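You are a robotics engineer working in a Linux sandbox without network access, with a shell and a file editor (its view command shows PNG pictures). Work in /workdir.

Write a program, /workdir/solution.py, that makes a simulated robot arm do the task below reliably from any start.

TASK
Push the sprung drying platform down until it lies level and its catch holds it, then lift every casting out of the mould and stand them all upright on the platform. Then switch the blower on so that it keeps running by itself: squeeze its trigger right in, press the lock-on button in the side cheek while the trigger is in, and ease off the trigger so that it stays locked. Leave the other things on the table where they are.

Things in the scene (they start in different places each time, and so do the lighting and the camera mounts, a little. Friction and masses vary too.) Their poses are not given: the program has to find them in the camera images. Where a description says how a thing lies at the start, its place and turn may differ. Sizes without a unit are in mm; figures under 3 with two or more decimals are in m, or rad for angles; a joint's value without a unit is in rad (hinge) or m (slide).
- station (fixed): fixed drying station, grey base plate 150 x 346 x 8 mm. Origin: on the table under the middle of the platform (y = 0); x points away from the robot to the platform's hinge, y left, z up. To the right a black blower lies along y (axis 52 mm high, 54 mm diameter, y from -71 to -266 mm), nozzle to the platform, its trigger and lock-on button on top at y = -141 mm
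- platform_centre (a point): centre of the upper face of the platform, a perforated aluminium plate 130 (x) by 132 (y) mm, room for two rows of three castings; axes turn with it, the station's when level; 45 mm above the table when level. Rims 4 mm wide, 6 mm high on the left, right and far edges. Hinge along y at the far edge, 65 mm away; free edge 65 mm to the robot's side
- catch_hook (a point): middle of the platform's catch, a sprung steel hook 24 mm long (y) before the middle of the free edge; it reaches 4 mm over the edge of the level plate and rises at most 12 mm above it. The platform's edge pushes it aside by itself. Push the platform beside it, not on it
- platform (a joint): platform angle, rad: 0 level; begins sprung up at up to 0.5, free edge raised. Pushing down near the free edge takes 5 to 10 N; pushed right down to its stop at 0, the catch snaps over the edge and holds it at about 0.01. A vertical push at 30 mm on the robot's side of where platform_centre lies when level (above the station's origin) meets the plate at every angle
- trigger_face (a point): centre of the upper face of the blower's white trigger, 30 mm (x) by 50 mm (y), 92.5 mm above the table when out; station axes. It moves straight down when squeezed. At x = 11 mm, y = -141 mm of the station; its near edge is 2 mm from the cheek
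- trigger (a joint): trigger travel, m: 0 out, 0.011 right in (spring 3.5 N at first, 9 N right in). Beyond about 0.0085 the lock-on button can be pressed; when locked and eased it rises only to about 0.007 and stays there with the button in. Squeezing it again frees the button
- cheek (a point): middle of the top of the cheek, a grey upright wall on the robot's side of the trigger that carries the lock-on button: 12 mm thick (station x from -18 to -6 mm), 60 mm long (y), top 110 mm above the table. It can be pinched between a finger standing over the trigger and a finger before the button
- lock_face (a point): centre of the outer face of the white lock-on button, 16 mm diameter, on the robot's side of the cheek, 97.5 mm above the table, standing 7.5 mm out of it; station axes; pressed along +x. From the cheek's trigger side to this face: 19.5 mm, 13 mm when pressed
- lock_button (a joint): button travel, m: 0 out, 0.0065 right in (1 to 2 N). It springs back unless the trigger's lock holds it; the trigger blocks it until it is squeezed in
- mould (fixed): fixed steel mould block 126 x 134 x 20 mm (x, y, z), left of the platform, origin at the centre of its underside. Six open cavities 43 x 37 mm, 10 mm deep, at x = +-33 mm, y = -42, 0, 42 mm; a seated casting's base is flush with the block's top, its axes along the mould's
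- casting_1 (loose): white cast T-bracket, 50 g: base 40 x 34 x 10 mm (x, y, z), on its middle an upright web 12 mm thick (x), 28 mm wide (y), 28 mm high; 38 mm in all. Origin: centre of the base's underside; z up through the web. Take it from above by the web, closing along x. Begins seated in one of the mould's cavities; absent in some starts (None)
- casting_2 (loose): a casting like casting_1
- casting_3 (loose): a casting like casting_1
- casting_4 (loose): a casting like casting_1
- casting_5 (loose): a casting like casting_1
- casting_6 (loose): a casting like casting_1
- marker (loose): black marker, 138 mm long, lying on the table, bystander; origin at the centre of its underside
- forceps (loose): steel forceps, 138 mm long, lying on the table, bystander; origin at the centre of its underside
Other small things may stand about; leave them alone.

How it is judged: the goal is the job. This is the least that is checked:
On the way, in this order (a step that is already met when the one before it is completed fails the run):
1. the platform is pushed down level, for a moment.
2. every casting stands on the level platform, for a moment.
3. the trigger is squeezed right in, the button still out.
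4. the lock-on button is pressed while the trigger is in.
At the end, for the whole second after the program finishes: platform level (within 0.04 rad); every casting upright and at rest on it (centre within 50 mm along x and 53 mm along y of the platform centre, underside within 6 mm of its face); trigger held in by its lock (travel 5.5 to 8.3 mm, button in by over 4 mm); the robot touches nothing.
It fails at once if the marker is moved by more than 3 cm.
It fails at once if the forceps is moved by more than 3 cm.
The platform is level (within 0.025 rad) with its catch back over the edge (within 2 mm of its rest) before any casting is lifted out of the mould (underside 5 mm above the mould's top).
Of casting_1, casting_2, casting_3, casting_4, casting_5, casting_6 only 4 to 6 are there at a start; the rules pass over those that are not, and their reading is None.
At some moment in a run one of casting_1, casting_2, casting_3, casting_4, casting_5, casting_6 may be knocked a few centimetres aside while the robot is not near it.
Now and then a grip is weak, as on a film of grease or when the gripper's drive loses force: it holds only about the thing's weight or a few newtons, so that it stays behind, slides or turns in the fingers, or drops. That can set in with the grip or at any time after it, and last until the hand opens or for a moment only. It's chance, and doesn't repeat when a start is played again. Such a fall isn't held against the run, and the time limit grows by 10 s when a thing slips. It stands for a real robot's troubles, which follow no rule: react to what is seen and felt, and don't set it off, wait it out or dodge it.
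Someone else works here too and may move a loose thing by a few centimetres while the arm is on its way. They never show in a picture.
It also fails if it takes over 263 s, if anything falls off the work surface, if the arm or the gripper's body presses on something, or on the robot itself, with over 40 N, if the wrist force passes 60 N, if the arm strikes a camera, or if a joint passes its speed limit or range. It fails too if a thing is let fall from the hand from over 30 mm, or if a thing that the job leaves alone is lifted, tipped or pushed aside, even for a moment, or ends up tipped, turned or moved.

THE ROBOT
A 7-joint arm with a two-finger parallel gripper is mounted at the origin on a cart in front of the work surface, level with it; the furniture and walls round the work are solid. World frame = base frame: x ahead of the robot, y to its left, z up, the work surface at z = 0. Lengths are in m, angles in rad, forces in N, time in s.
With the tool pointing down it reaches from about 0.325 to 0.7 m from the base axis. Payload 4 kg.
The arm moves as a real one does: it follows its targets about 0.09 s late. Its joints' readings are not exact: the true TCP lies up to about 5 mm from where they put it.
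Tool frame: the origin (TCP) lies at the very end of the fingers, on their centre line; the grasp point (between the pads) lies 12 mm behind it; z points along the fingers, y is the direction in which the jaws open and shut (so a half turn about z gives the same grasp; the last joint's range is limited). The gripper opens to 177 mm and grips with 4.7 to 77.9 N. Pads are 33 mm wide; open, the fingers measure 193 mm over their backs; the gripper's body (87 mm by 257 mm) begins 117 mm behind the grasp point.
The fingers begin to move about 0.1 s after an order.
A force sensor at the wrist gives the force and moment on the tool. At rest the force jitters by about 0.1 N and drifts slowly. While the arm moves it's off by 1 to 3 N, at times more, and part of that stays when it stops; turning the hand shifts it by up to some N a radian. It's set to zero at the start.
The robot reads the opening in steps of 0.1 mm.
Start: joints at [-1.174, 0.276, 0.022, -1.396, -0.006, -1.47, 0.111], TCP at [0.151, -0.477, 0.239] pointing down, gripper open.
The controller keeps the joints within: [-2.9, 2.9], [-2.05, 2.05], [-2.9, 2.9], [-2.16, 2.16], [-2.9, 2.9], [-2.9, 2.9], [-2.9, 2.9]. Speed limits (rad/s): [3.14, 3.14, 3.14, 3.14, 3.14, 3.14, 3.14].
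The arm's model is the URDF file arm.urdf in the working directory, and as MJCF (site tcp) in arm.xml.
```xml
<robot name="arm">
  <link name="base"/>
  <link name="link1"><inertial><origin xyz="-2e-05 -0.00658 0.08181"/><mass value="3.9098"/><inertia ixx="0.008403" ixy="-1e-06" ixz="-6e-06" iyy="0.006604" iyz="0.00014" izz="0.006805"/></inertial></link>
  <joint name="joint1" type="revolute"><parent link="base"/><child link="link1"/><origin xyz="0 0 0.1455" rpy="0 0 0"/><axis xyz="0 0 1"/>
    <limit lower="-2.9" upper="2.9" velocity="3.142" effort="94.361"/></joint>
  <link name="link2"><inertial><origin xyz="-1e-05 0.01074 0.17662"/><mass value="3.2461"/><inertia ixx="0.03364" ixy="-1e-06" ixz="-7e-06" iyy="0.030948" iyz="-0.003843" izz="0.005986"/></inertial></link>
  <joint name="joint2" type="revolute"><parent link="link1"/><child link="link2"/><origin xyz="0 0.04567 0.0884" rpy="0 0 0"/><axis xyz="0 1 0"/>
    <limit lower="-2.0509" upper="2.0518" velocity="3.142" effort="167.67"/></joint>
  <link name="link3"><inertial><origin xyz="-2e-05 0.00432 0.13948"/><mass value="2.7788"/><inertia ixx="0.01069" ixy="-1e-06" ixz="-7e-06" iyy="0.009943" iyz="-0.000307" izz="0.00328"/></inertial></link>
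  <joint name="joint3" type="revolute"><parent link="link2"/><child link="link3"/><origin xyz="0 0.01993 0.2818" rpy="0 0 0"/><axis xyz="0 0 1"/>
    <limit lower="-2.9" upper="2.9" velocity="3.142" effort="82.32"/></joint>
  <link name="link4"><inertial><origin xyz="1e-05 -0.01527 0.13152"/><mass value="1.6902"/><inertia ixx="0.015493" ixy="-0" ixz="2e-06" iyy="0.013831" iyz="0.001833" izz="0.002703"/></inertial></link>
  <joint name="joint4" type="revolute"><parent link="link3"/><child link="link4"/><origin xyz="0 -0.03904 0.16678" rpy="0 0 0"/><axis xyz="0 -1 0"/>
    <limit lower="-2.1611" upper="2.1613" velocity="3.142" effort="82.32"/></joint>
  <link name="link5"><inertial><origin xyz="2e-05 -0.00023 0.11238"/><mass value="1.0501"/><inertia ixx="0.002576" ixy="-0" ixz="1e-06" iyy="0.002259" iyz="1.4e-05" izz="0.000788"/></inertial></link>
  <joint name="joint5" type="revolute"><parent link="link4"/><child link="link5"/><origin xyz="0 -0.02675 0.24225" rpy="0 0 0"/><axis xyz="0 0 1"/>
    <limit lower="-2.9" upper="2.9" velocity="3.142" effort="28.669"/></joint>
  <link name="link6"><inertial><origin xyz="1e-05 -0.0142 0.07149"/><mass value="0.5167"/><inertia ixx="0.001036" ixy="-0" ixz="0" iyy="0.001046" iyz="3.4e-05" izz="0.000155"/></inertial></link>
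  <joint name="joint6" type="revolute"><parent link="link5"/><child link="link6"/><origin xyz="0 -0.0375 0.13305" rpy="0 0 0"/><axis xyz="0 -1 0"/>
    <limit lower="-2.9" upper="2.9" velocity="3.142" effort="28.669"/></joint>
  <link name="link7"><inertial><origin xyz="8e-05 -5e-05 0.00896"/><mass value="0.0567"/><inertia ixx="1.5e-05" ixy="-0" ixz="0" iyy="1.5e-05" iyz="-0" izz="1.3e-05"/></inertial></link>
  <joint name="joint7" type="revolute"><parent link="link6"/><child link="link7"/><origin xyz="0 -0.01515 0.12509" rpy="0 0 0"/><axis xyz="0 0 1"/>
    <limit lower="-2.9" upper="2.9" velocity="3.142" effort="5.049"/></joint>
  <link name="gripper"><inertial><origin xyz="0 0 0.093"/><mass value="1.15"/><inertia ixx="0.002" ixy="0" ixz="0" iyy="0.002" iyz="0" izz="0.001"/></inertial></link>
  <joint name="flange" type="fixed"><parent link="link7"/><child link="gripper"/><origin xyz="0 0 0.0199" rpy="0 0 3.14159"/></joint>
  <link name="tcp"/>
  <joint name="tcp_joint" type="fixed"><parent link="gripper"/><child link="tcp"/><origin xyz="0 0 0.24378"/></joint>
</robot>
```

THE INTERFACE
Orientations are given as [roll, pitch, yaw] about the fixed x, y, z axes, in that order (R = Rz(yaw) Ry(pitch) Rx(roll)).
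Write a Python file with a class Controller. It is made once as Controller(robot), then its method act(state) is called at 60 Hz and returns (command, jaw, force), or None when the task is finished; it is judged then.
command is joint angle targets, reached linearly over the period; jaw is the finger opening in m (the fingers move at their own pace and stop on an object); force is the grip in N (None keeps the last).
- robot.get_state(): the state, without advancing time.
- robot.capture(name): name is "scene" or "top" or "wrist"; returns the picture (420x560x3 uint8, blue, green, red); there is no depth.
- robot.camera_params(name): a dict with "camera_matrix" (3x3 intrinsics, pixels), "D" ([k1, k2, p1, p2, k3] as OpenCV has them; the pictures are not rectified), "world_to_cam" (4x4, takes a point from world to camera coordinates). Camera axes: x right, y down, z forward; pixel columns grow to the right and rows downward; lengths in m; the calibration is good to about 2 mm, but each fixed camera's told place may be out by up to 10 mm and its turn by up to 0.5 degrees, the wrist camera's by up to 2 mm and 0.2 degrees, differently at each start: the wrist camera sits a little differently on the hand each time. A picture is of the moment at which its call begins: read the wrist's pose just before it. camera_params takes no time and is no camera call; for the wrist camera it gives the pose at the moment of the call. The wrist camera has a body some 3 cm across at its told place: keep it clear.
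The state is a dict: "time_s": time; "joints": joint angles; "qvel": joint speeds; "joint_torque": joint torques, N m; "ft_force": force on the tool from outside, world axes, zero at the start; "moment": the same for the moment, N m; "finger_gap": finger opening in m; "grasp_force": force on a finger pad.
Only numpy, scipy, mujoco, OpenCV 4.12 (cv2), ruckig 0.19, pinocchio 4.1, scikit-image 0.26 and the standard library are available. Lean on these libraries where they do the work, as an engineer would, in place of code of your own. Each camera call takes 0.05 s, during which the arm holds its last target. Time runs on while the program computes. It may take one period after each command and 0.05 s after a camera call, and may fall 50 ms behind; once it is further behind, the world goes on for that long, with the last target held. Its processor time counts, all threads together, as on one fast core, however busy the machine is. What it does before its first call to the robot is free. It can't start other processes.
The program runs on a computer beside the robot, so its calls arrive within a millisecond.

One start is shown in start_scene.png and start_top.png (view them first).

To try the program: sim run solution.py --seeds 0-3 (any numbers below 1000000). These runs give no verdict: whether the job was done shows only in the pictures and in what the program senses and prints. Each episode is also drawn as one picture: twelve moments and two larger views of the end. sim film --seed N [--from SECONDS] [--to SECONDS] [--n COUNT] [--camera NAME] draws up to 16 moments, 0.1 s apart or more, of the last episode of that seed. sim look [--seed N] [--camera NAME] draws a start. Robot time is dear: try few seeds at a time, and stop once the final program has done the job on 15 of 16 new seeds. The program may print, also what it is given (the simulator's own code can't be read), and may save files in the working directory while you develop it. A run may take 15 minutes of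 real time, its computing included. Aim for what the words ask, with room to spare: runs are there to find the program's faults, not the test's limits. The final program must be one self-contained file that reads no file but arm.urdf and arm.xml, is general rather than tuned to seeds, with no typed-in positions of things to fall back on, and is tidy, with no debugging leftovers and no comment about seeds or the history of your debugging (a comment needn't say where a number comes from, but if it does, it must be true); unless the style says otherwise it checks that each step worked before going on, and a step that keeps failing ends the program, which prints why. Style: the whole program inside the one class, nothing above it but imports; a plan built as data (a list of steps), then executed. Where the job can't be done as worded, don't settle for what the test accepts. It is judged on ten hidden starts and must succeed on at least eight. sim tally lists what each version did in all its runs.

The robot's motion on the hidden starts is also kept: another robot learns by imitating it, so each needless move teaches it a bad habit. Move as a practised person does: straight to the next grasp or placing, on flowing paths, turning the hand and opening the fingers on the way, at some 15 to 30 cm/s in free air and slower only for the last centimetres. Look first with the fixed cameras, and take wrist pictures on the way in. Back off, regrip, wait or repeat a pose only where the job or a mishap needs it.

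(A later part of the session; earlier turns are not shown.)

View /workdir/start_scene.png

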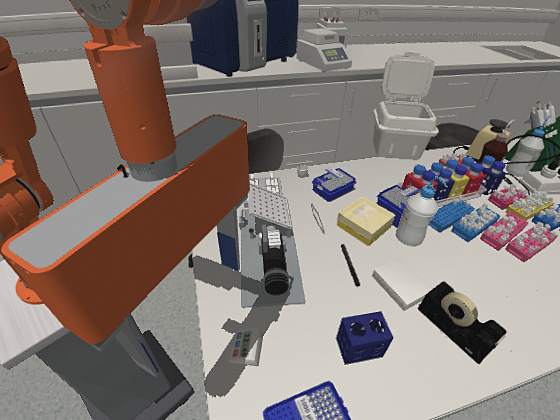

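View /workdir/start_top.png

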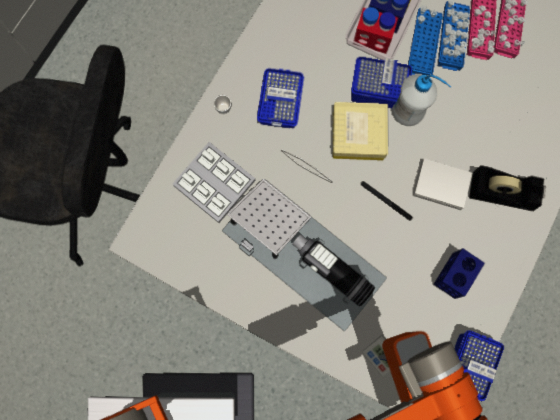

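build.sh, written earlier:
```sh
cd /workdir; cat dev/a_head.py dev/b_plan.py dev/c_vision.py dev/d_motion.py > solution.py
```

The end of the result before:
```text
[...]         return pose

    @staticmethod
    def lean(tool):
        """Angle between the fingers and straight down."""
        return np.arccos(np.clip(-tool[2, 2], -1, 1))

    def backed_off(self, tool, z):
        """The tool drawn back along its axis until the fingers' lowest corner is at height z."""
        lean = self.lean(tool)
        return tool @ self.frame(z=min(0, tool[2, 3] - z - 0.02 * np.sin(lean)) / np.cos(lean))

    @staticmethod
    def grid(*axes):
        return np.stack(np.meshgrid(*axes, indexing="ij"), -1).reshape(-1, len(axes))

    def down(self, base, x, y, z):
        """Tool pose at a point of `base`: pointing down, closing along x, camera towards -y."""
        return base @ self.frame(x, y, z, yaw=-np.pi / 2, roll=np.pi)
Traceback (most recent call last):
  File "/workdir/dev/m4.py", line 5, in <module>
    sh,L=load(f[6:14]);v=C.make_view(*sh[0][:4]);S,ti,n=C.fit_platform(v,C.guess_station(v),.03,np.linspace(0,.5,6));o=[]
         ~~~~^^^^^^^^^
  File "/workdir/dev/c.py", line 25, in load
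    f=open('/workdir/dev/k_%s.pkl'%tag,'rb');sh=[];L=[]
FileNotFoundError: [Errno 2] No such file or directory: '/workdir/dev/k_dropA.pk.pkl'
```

```bash
cd /workdir; PYTHONPATH=dev python - <<'E'
from ed import *
p='dev/b_plan.py';s=open(p).read()
s=cut(s,"            neighbours = sorted","            raise self.StepFailed(\"something",'''            for nearest in sorted(self.others(casting),
                                  key=lambda c: np.linalg.norm((c.pose - spot.pose)[:3, 3]))[:1]:
                nearest.lost = True
''')
s=cut(s,"        aimed_at = casting.pose","        if not casting.seated:\n            grip",'''        aimed_at, approach = casting.pose, self.goal
        self.count_cavities(view)
        self.require(any(c is casting for c in self.castings), "that cavity is empty")
        yield from self.find_lost(view)
        self.require(np.array_equal(casting.pose, aimed_at) and np.array_equal(self.goal, approach),
                     "a casting was moved")
''')
s=rep(s,"""            fingers = self.grid(np.linspace(-0.0175, 0.0175, 7), (width / 2, opening / 2, opening / 2 + 0.0085),
""","""            fingers = self.grid(np.linspace(-0.0175, 0.0175, 7),
                                (width / 2, opening / 2, opening / 2 + 0.0085),
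""")
open(p,'w').write(s)
p='dev/c_vision.py';s=open(p).read()
s=rep(s,'''        """Take a picture and work out its edge directions."""
''','')
s=rep(s,'''image, state):
        to_camera''','''image, state):
        """A picture with its camera, the pixels the hand leaves clear, and its edges as vectors
        at twice the gradient's angle, so that light-to-dark and dark-to-light count alike."""
        to_camera''')
open(p,'w').write(s)
E
sh dev/build.sh; sim run solution.py --seeds 1000-1007
```

```text
seed 1000: ran (29.32 s, 0.24 s of it while the program computed)
  peaks (forces smoothed over 0.04 s; joint_speed as a share of its limit): {'wrist_N': 21.63, 'joint_speed': 0.38}
  printed:
    Done: 4 castings stand on the platform, the blower is locked on
seed 1001: ran (36.28 s, 0.17 s of it while the program computed)
  peaks (forces smoothed over 0.04 s; joint_speed as a share of its limit): {'wrist_N': 21.19, 'joint_speed': 0.35}
  printed:
    22.0 s: the grip is weak, gripping again
    Done: 5 castings stand on the platform, the blower is locked on
seed 1002: ran (35.08 s, 0.28 s of it while the program computed)
  peaks (forces smoothed over 0.04 s; joint_speed as a share of its limit): {'wrist_N': 21.68, 'joint_speed': 0.38}
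  printed:
    Done: 5 castings stand on the platform, the blower is locked on
seed 1003: ran (35.63 s, 0.24 s of it while the program computed)
  peaks (forces smoothed over 0.04 s; joint_speed as a share of its limit): {'wrist_N': 24.22, 'joint_speed': 0.38}; upsets: ['casting_3 knocked at 12.0 s']
  printed:
    21.5 s: the grip is weak, gripping again
    Done: 5 castings stand on the platform, the blower is locked on
seed 1004: ran (35.02 s, 0.28 s of it while the program computed)
  peaks (forces smoothed over 0.04 s; joint_speed as a share of its limit): {'wrist_N': 21.78, 'joint_speed': 0.4}; upsets: ['casting_6 knocked at 9.1 s']
  printed:
    Done: 5 castings stand on the platform, the blower is locked on
seed 1005: ran (40.0 s, 0.27 s of it while the program computed)
  peaks (forces smoothed over 0.04 s; joint_speed as a share of its limit): {'wrist_N': 21.47, 'joint_speed': 0.39}
  printed:
    Done: 6 castings stand on the platform, the blower is locked on
seed 1006: ran (47.77 s, 0.57 s of it while the program computed)
  peaks (forces smoothed over 0.04 s; joint_speed as a share of its limit): {'wrist_N': 22.14, 'joint_speed': 0.4}; upsets: ['casting_3 knocked at 36.8 s']
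  printed:
    16.7 s: the grip is weak, gripping again
    27.5 s: the grip is weak, gripping again
    Done: 6 castings stand on the platform, the blower is locked on
seed 1007: ran (40.38 s, 0.35 s of it while the program computed)
  peaks (forces smoothed over 0.04 s; joint_speed as a share of its limit): {'wrist_N': 22.63, 'joint_speed': 0.39}; upsets: ['casting_2 knocked at 25.2 s']
  printed:
    Done: 6 castings stand on the platform, the blower is locked on
seed 1000 drawn, picture: /workdir/pics/film_108_1000.png
seed 1001 drawn, picture: /workdir/pics/film_108_1001.png
seed 1002 drawn, picture: /workdir/pics/film_108_1002.png
seed 1003 drawn, picture: /workdir/pics/film_108_1003.png
seed 1004 drawn, picture: /workdir/pics/film_108_1004.png
seed 1005 drawn, picture: /workdir/pics/film_108_1005.png
seed 1006 drawn, picture: /workdir/pics/film_108_1006.png
seed 1007 drawn, picture: /workdir/pics/film_108_1007.png
8 run
```

```bash
cd /workdir; sim run solution.py --seeds 1008-1015 | grep -v drawn; cat > dev/e.py <<'E'
from c import *
for a,f in ((1000,'a'),(1008,'b')):
    o=[]
    for i in range(a,a+8):
        m=cv2.imread(glob.glob('pics/film_*_%d.png'%i)[0])[675:]
        o.append(cv2.putText(np.vstack([cv2.resize(m[40:420,190:430],None,fx=1.8,fy=1.8),cv2.resize(m[110:270,730:970],None,fx=1.8,fy=1.8)]),str(i),(5,25),0,.8,(0,0,255),2))
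    tile(o,4,'pics/%s.png'%f)
E
python dev/e.py
```

View /workdir/pics/a.png

View /workdir/pics/b.png

```text
seed 1008: ran (40.55 s, 0.28 s of it while the program computed)
  peaks (forces smoothed over 0.04 s; joint_speed as a share of its limit): {'wrist_N': 23.04, 'joint_speed': 0.34}; upsets: ['casting_4 knocked at 17.0 s']
  printed:
    Done: 6 castings stand on the platform, the blower is locked on
seed 1009: ran (39.98 s, 0.32 s of it while the program computed)
  peaks (forces smoothed over 0.04 s; joint_speed as a share of its limit): {'wrist_N': 23.71, 'joint_speed': 0.4}; upsets: ['casting_1 knocked at 15.1 s']
  printed:
    Done: 6 castings stand on the platform, the blower is locked on
seed 1010: ran (30.0 s, 0.28 s of it while the program computed)
  peaks (forces smoothed over 0.04 s; joint_speed as a share of its limit): {'wrist_N': 22.3, 'joint_speed': 0.34}
  printed:
    Done: 4 castings stand on the platform, the blower is locked on
seed 1011: ran (36.02 s, 0.6 s of it while the program computed)
  peaks (forces smoothed over 0.04 s; joint_speed as a share of its limit): {'wrist_N': 22.06, 'joint_speed': 0.41}; upsets: ['casting_1 knocked at 19.4 s']
  printed:
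    Done: 4 castings stand on the platform, the blower is locked on
seed 1012: ran (40.92 s, 0.28 s of it while the program computed)
  peaks (forces smoothed over 0.04 s; joint_speed as a share of its limit): {'wrist_N': 22.96, 'joint_speed': 0.35}; upsets: ['casting_3 knocked at 22.9 s']
  printed:
    26.9 s: the grip is weak, gripping again
    Done: 6 castings stand on the platform, the blower is locked on
seed 1013: ran (40.69 s, 0.28 s of it while the program computed)
  peaks (forces smoothed over 0.04 s; joint_speed as a share of its limit): {'wrist_N': 22.12, 'joint_speed': 0.37}; upsets: ['casting_2 knocked at 32.5 s']
  printed:
    16.7 s: the grip is weak, gripping again
    Done: 6 castings stand on the platform, the blower is locked on
seed 1014: ran (82.0 s, 42.45 s of it while the program computed)
  peaks (forces smoothed over 0.04 s; joint_speed as a share of its limit): {'wrist_N': 22.05, 'joint_speed': 0.38}
  printed:
    6.7 s: the grip is weak, gripping again
    27.9 s, stand casting 5 on the platform: a casting is nowhere to be seen
    34.3 s, stand casting 5 on the platform: a casting lies where the fingers cannot take it
    42.7 s, stand casting 5 on the platform: a casting is nowhere to be seen
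    53.2 s, stand casting 5 on the platform: a casting is nowhere to be seen
    73.7 s, stand casting 5 on the platform: a casting was moved
    73.7 s, stand casting 5 on the platform: a casting lies where the fingers cannot take it
    Stopped: could not stand casting 5 on the platform: a casting lies where the fingers cannot take it
seed 1015: ran (39.7 s, 0.27 s of it while the program computed)
  peaks (forces smoothed over 0.04 s; joint_speed as a share of its limit): {'wrist_N': 23.52, 'joint_speed': 0.41}
  printed:
    Done: 6 castings stand on the platform, the blower is locked on
8 run
```

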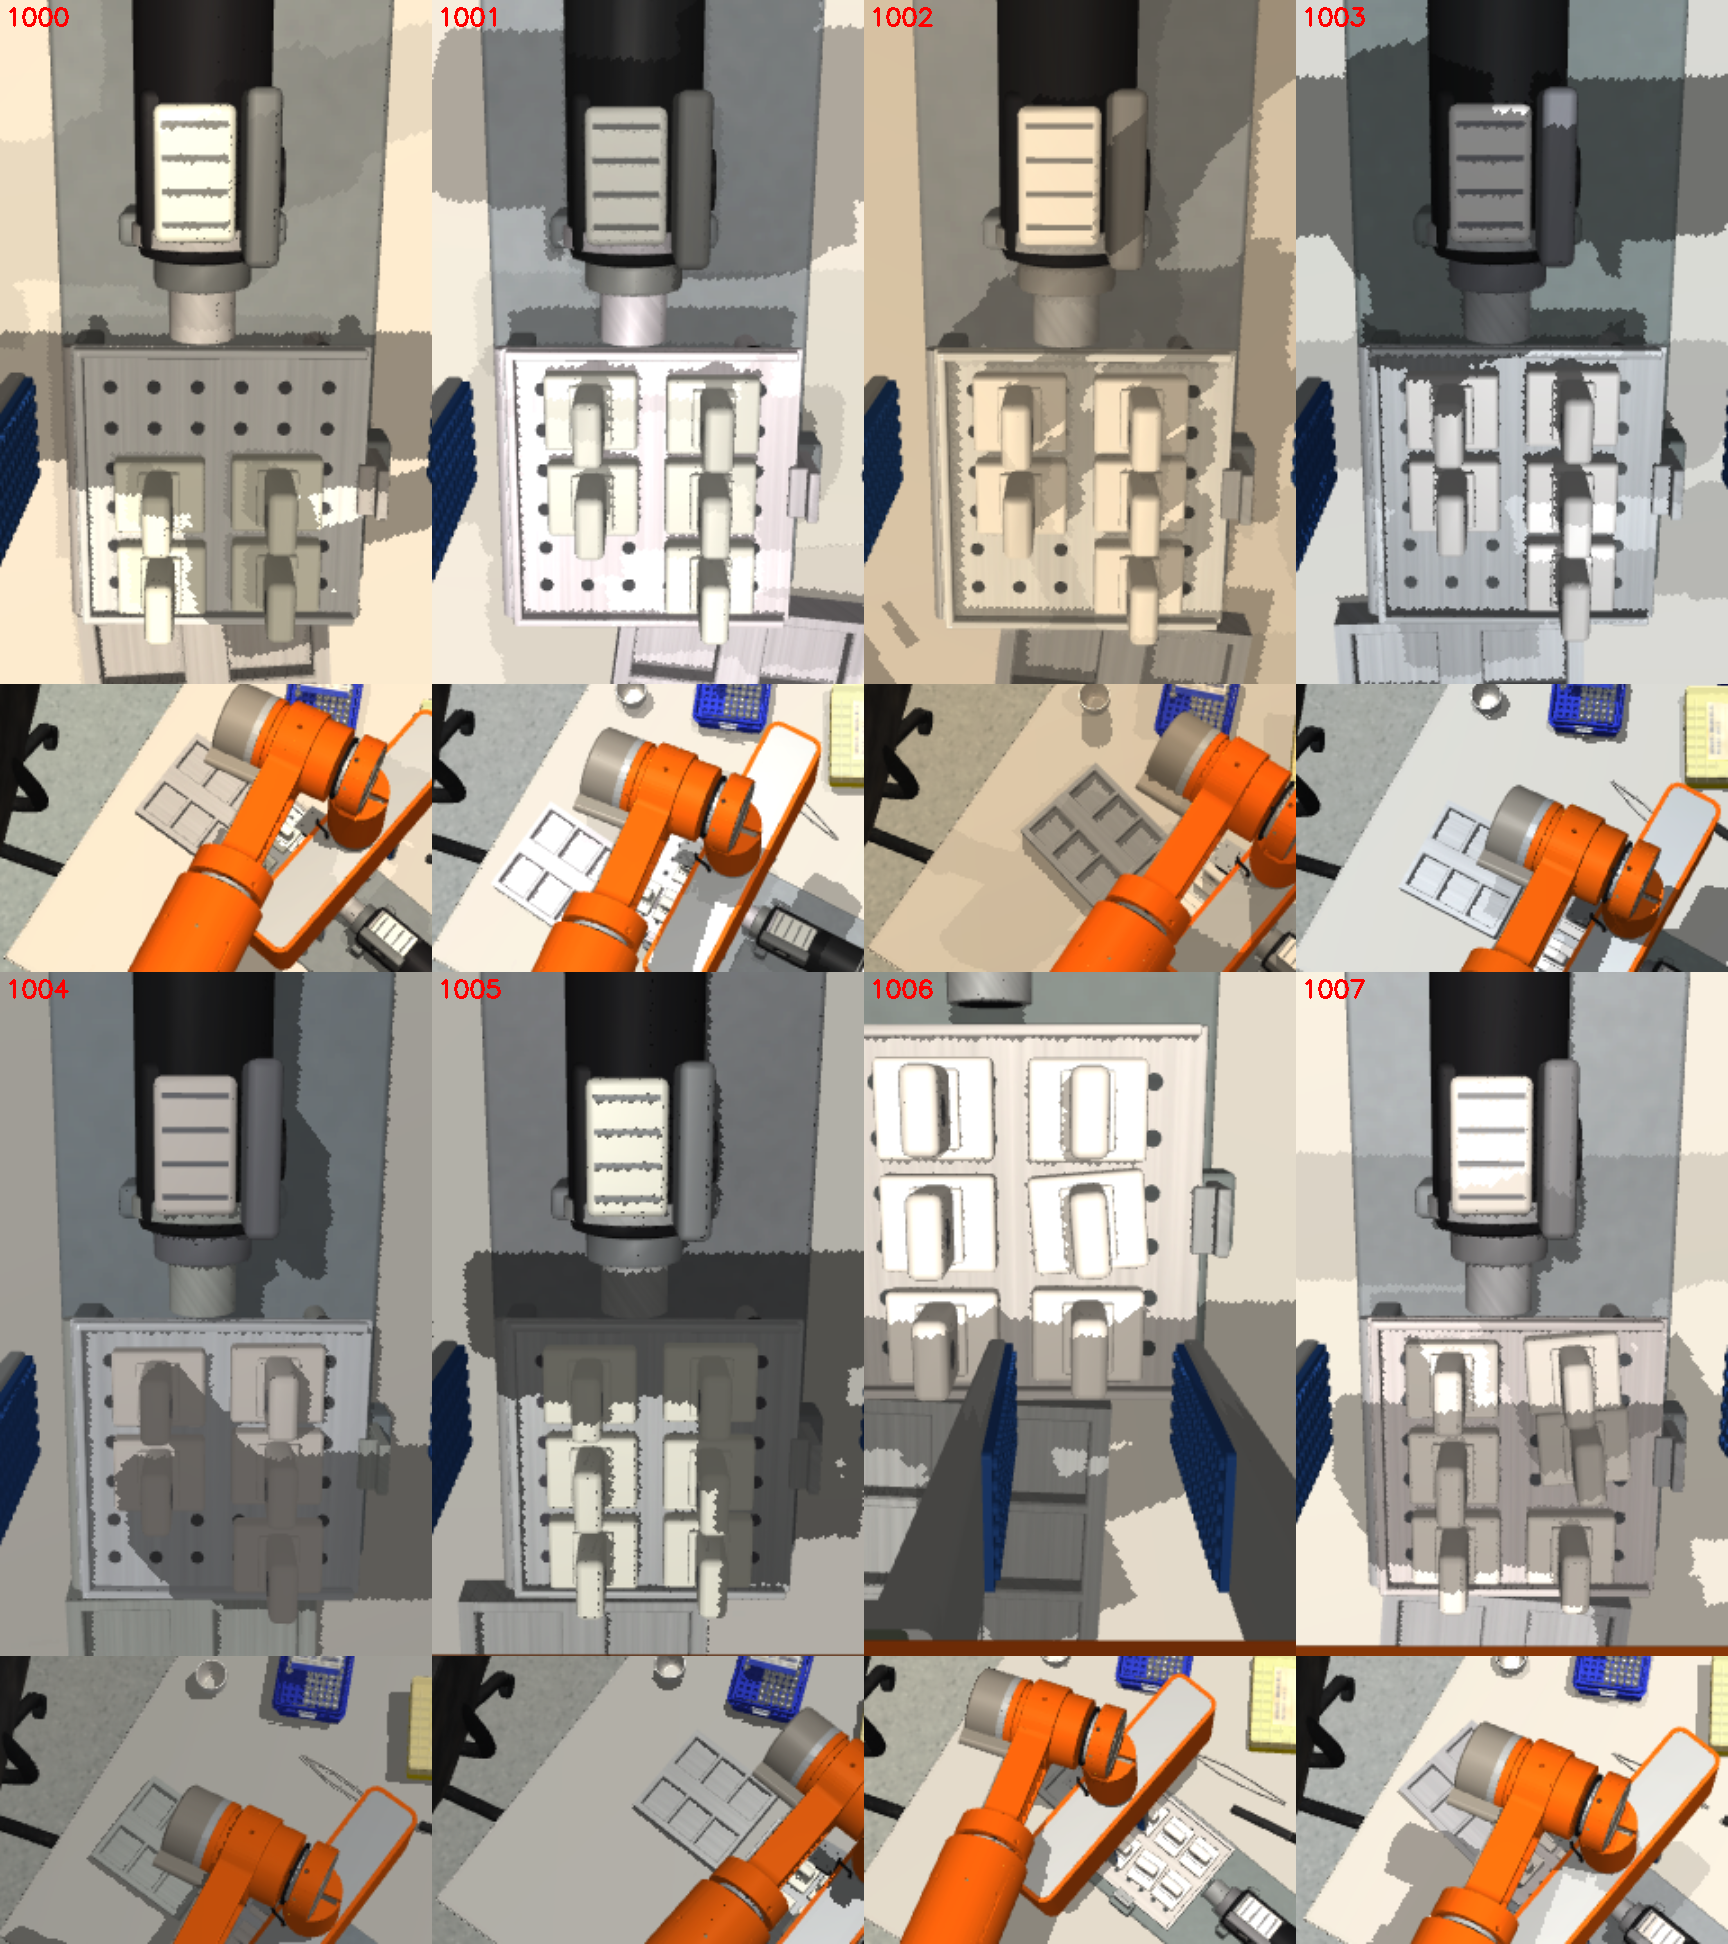

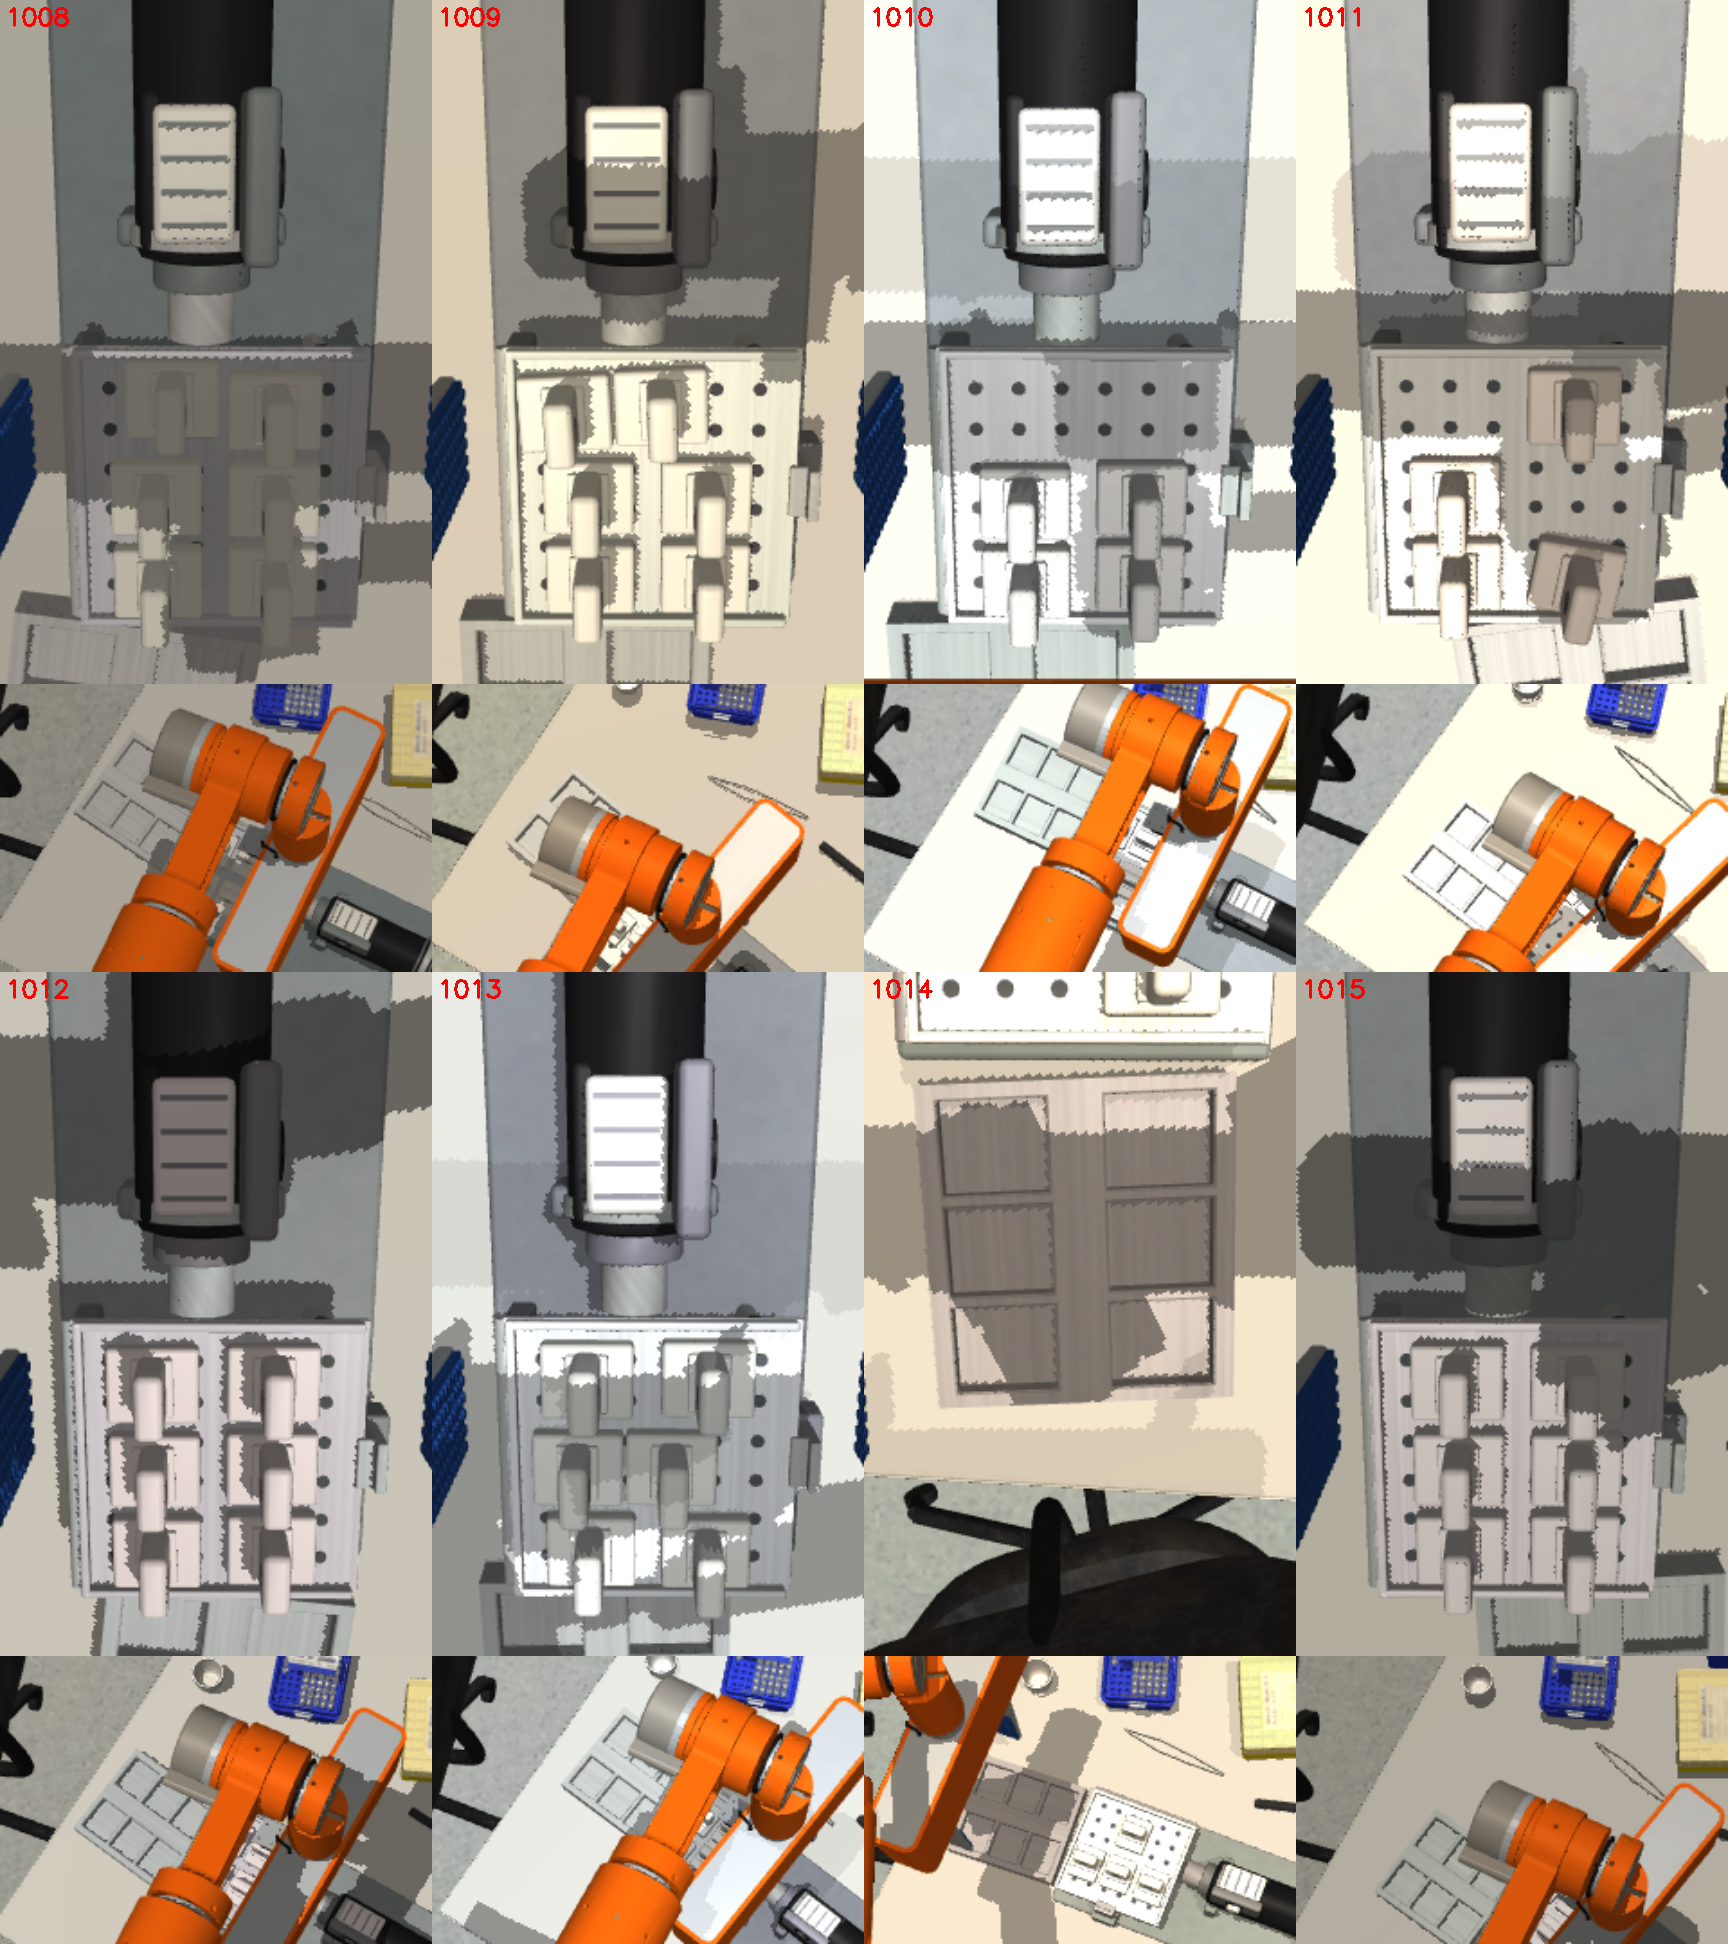

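```bash
cd /workdir; a=$(sim film --seed 1006 --from 38 --to 42.5 --n 6 --camera wrist | grep -o '/workdir.*png'); cp $a pics/a.png; b=$(sim film --seed 1014 --from 0 --to 28 --n 4 --camera top | grep -o '/workdir.*png'); cp $b pics/b.png; sim tally | tail -8; grep -nE 'dbg|pickle|seed|TODO|trials = self|open\(' solution.py; python -m pyflakes solution.py 2>&1 | head
```

View /workdir/pics/a.png

View /workdir/pics/b.png

```text
version 7, dev/p4.py: 4 runs, on seeds 10-13; peak wrist force 23 N, highest fall 51 mm, largest shift of a thing to be left alone 0 mm
version 8, dev/p3.py: 8 runs, on seeds 20-27; peak wrist force 30 N, highest fall 0 mm, largest shift of a thing to be left alone 0 mm
version 9, dev/p3.py: 3 runs, on seeds 20,25-26; peak wrist force 22 N, highest fall 0 mm, largest shift of a thing to be left alone 0 mm
version 10, dev/p4.py: 4 runs, on seeds 10,13-15; peak wrist force 24 N, highest fall 51 mm, largest shift of a thing to be left alone 0 mm
version 11, dev/p4.py: 4 runs, on seeds 13,16-18; peak wrist force 43 N, highest fall 55 mm, largest shift of a thing to be left alone 0 mm
version 12, dev/p4.py: 1 runs, on seeds 16; peak wrist force 22 N, highest fall 57 mm, largest shift of a thing to be left alone 0 mm
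version 13, dev/p3.py: 4 runs, on seeds 30-33; peak wrist force 23 N, highest fall 0 mm, largest shift of a thing to be left alone 0 mm
version 14, solution.py as it stands: 16 runs, on seeds 1000-1015; peak wrist force 24 N, highest fall 0 mm, largest shift of a thing to be left alone 0 mm
```

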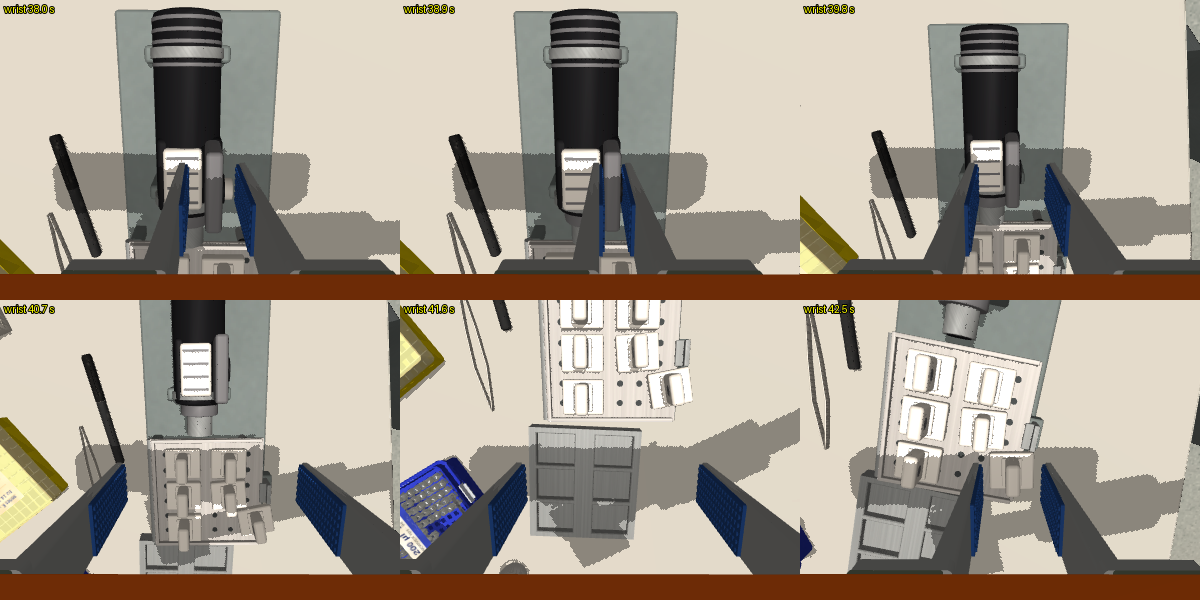

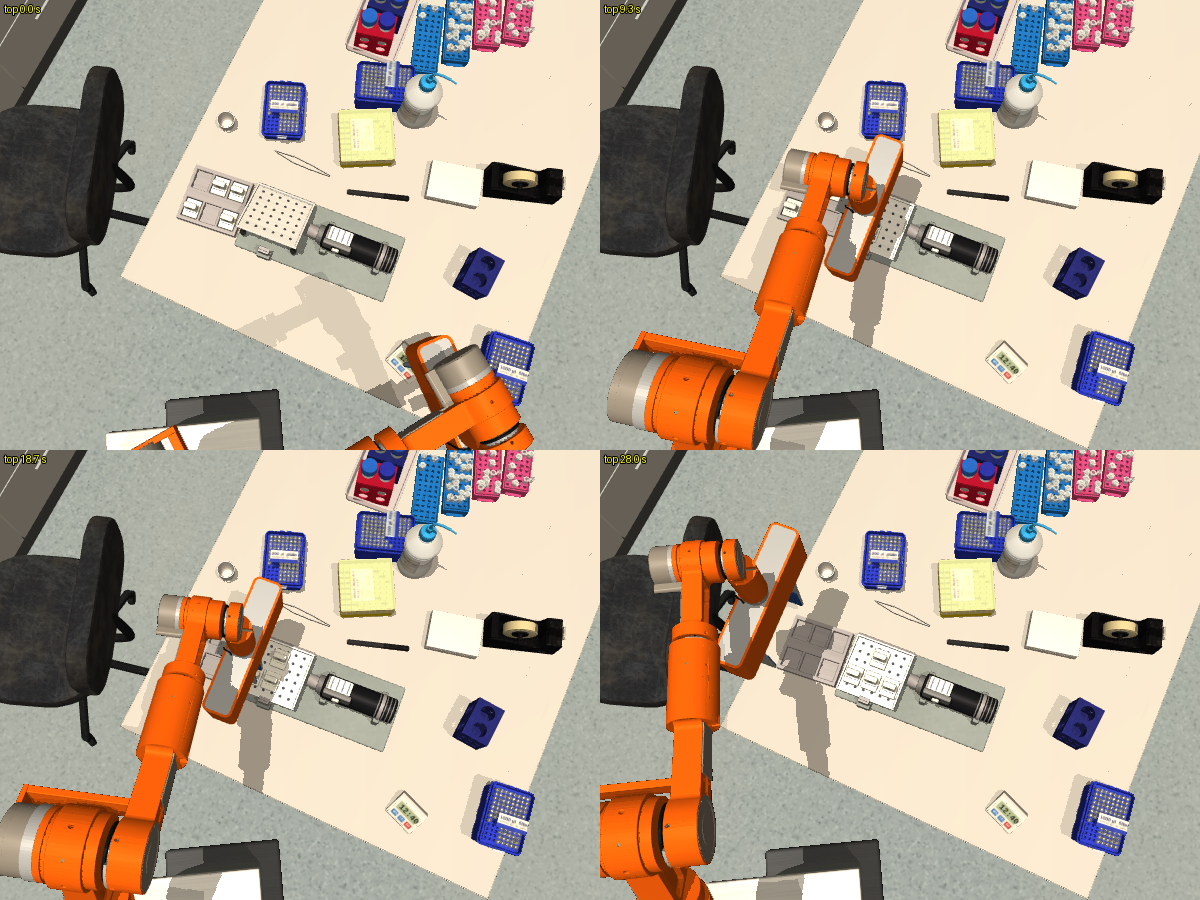

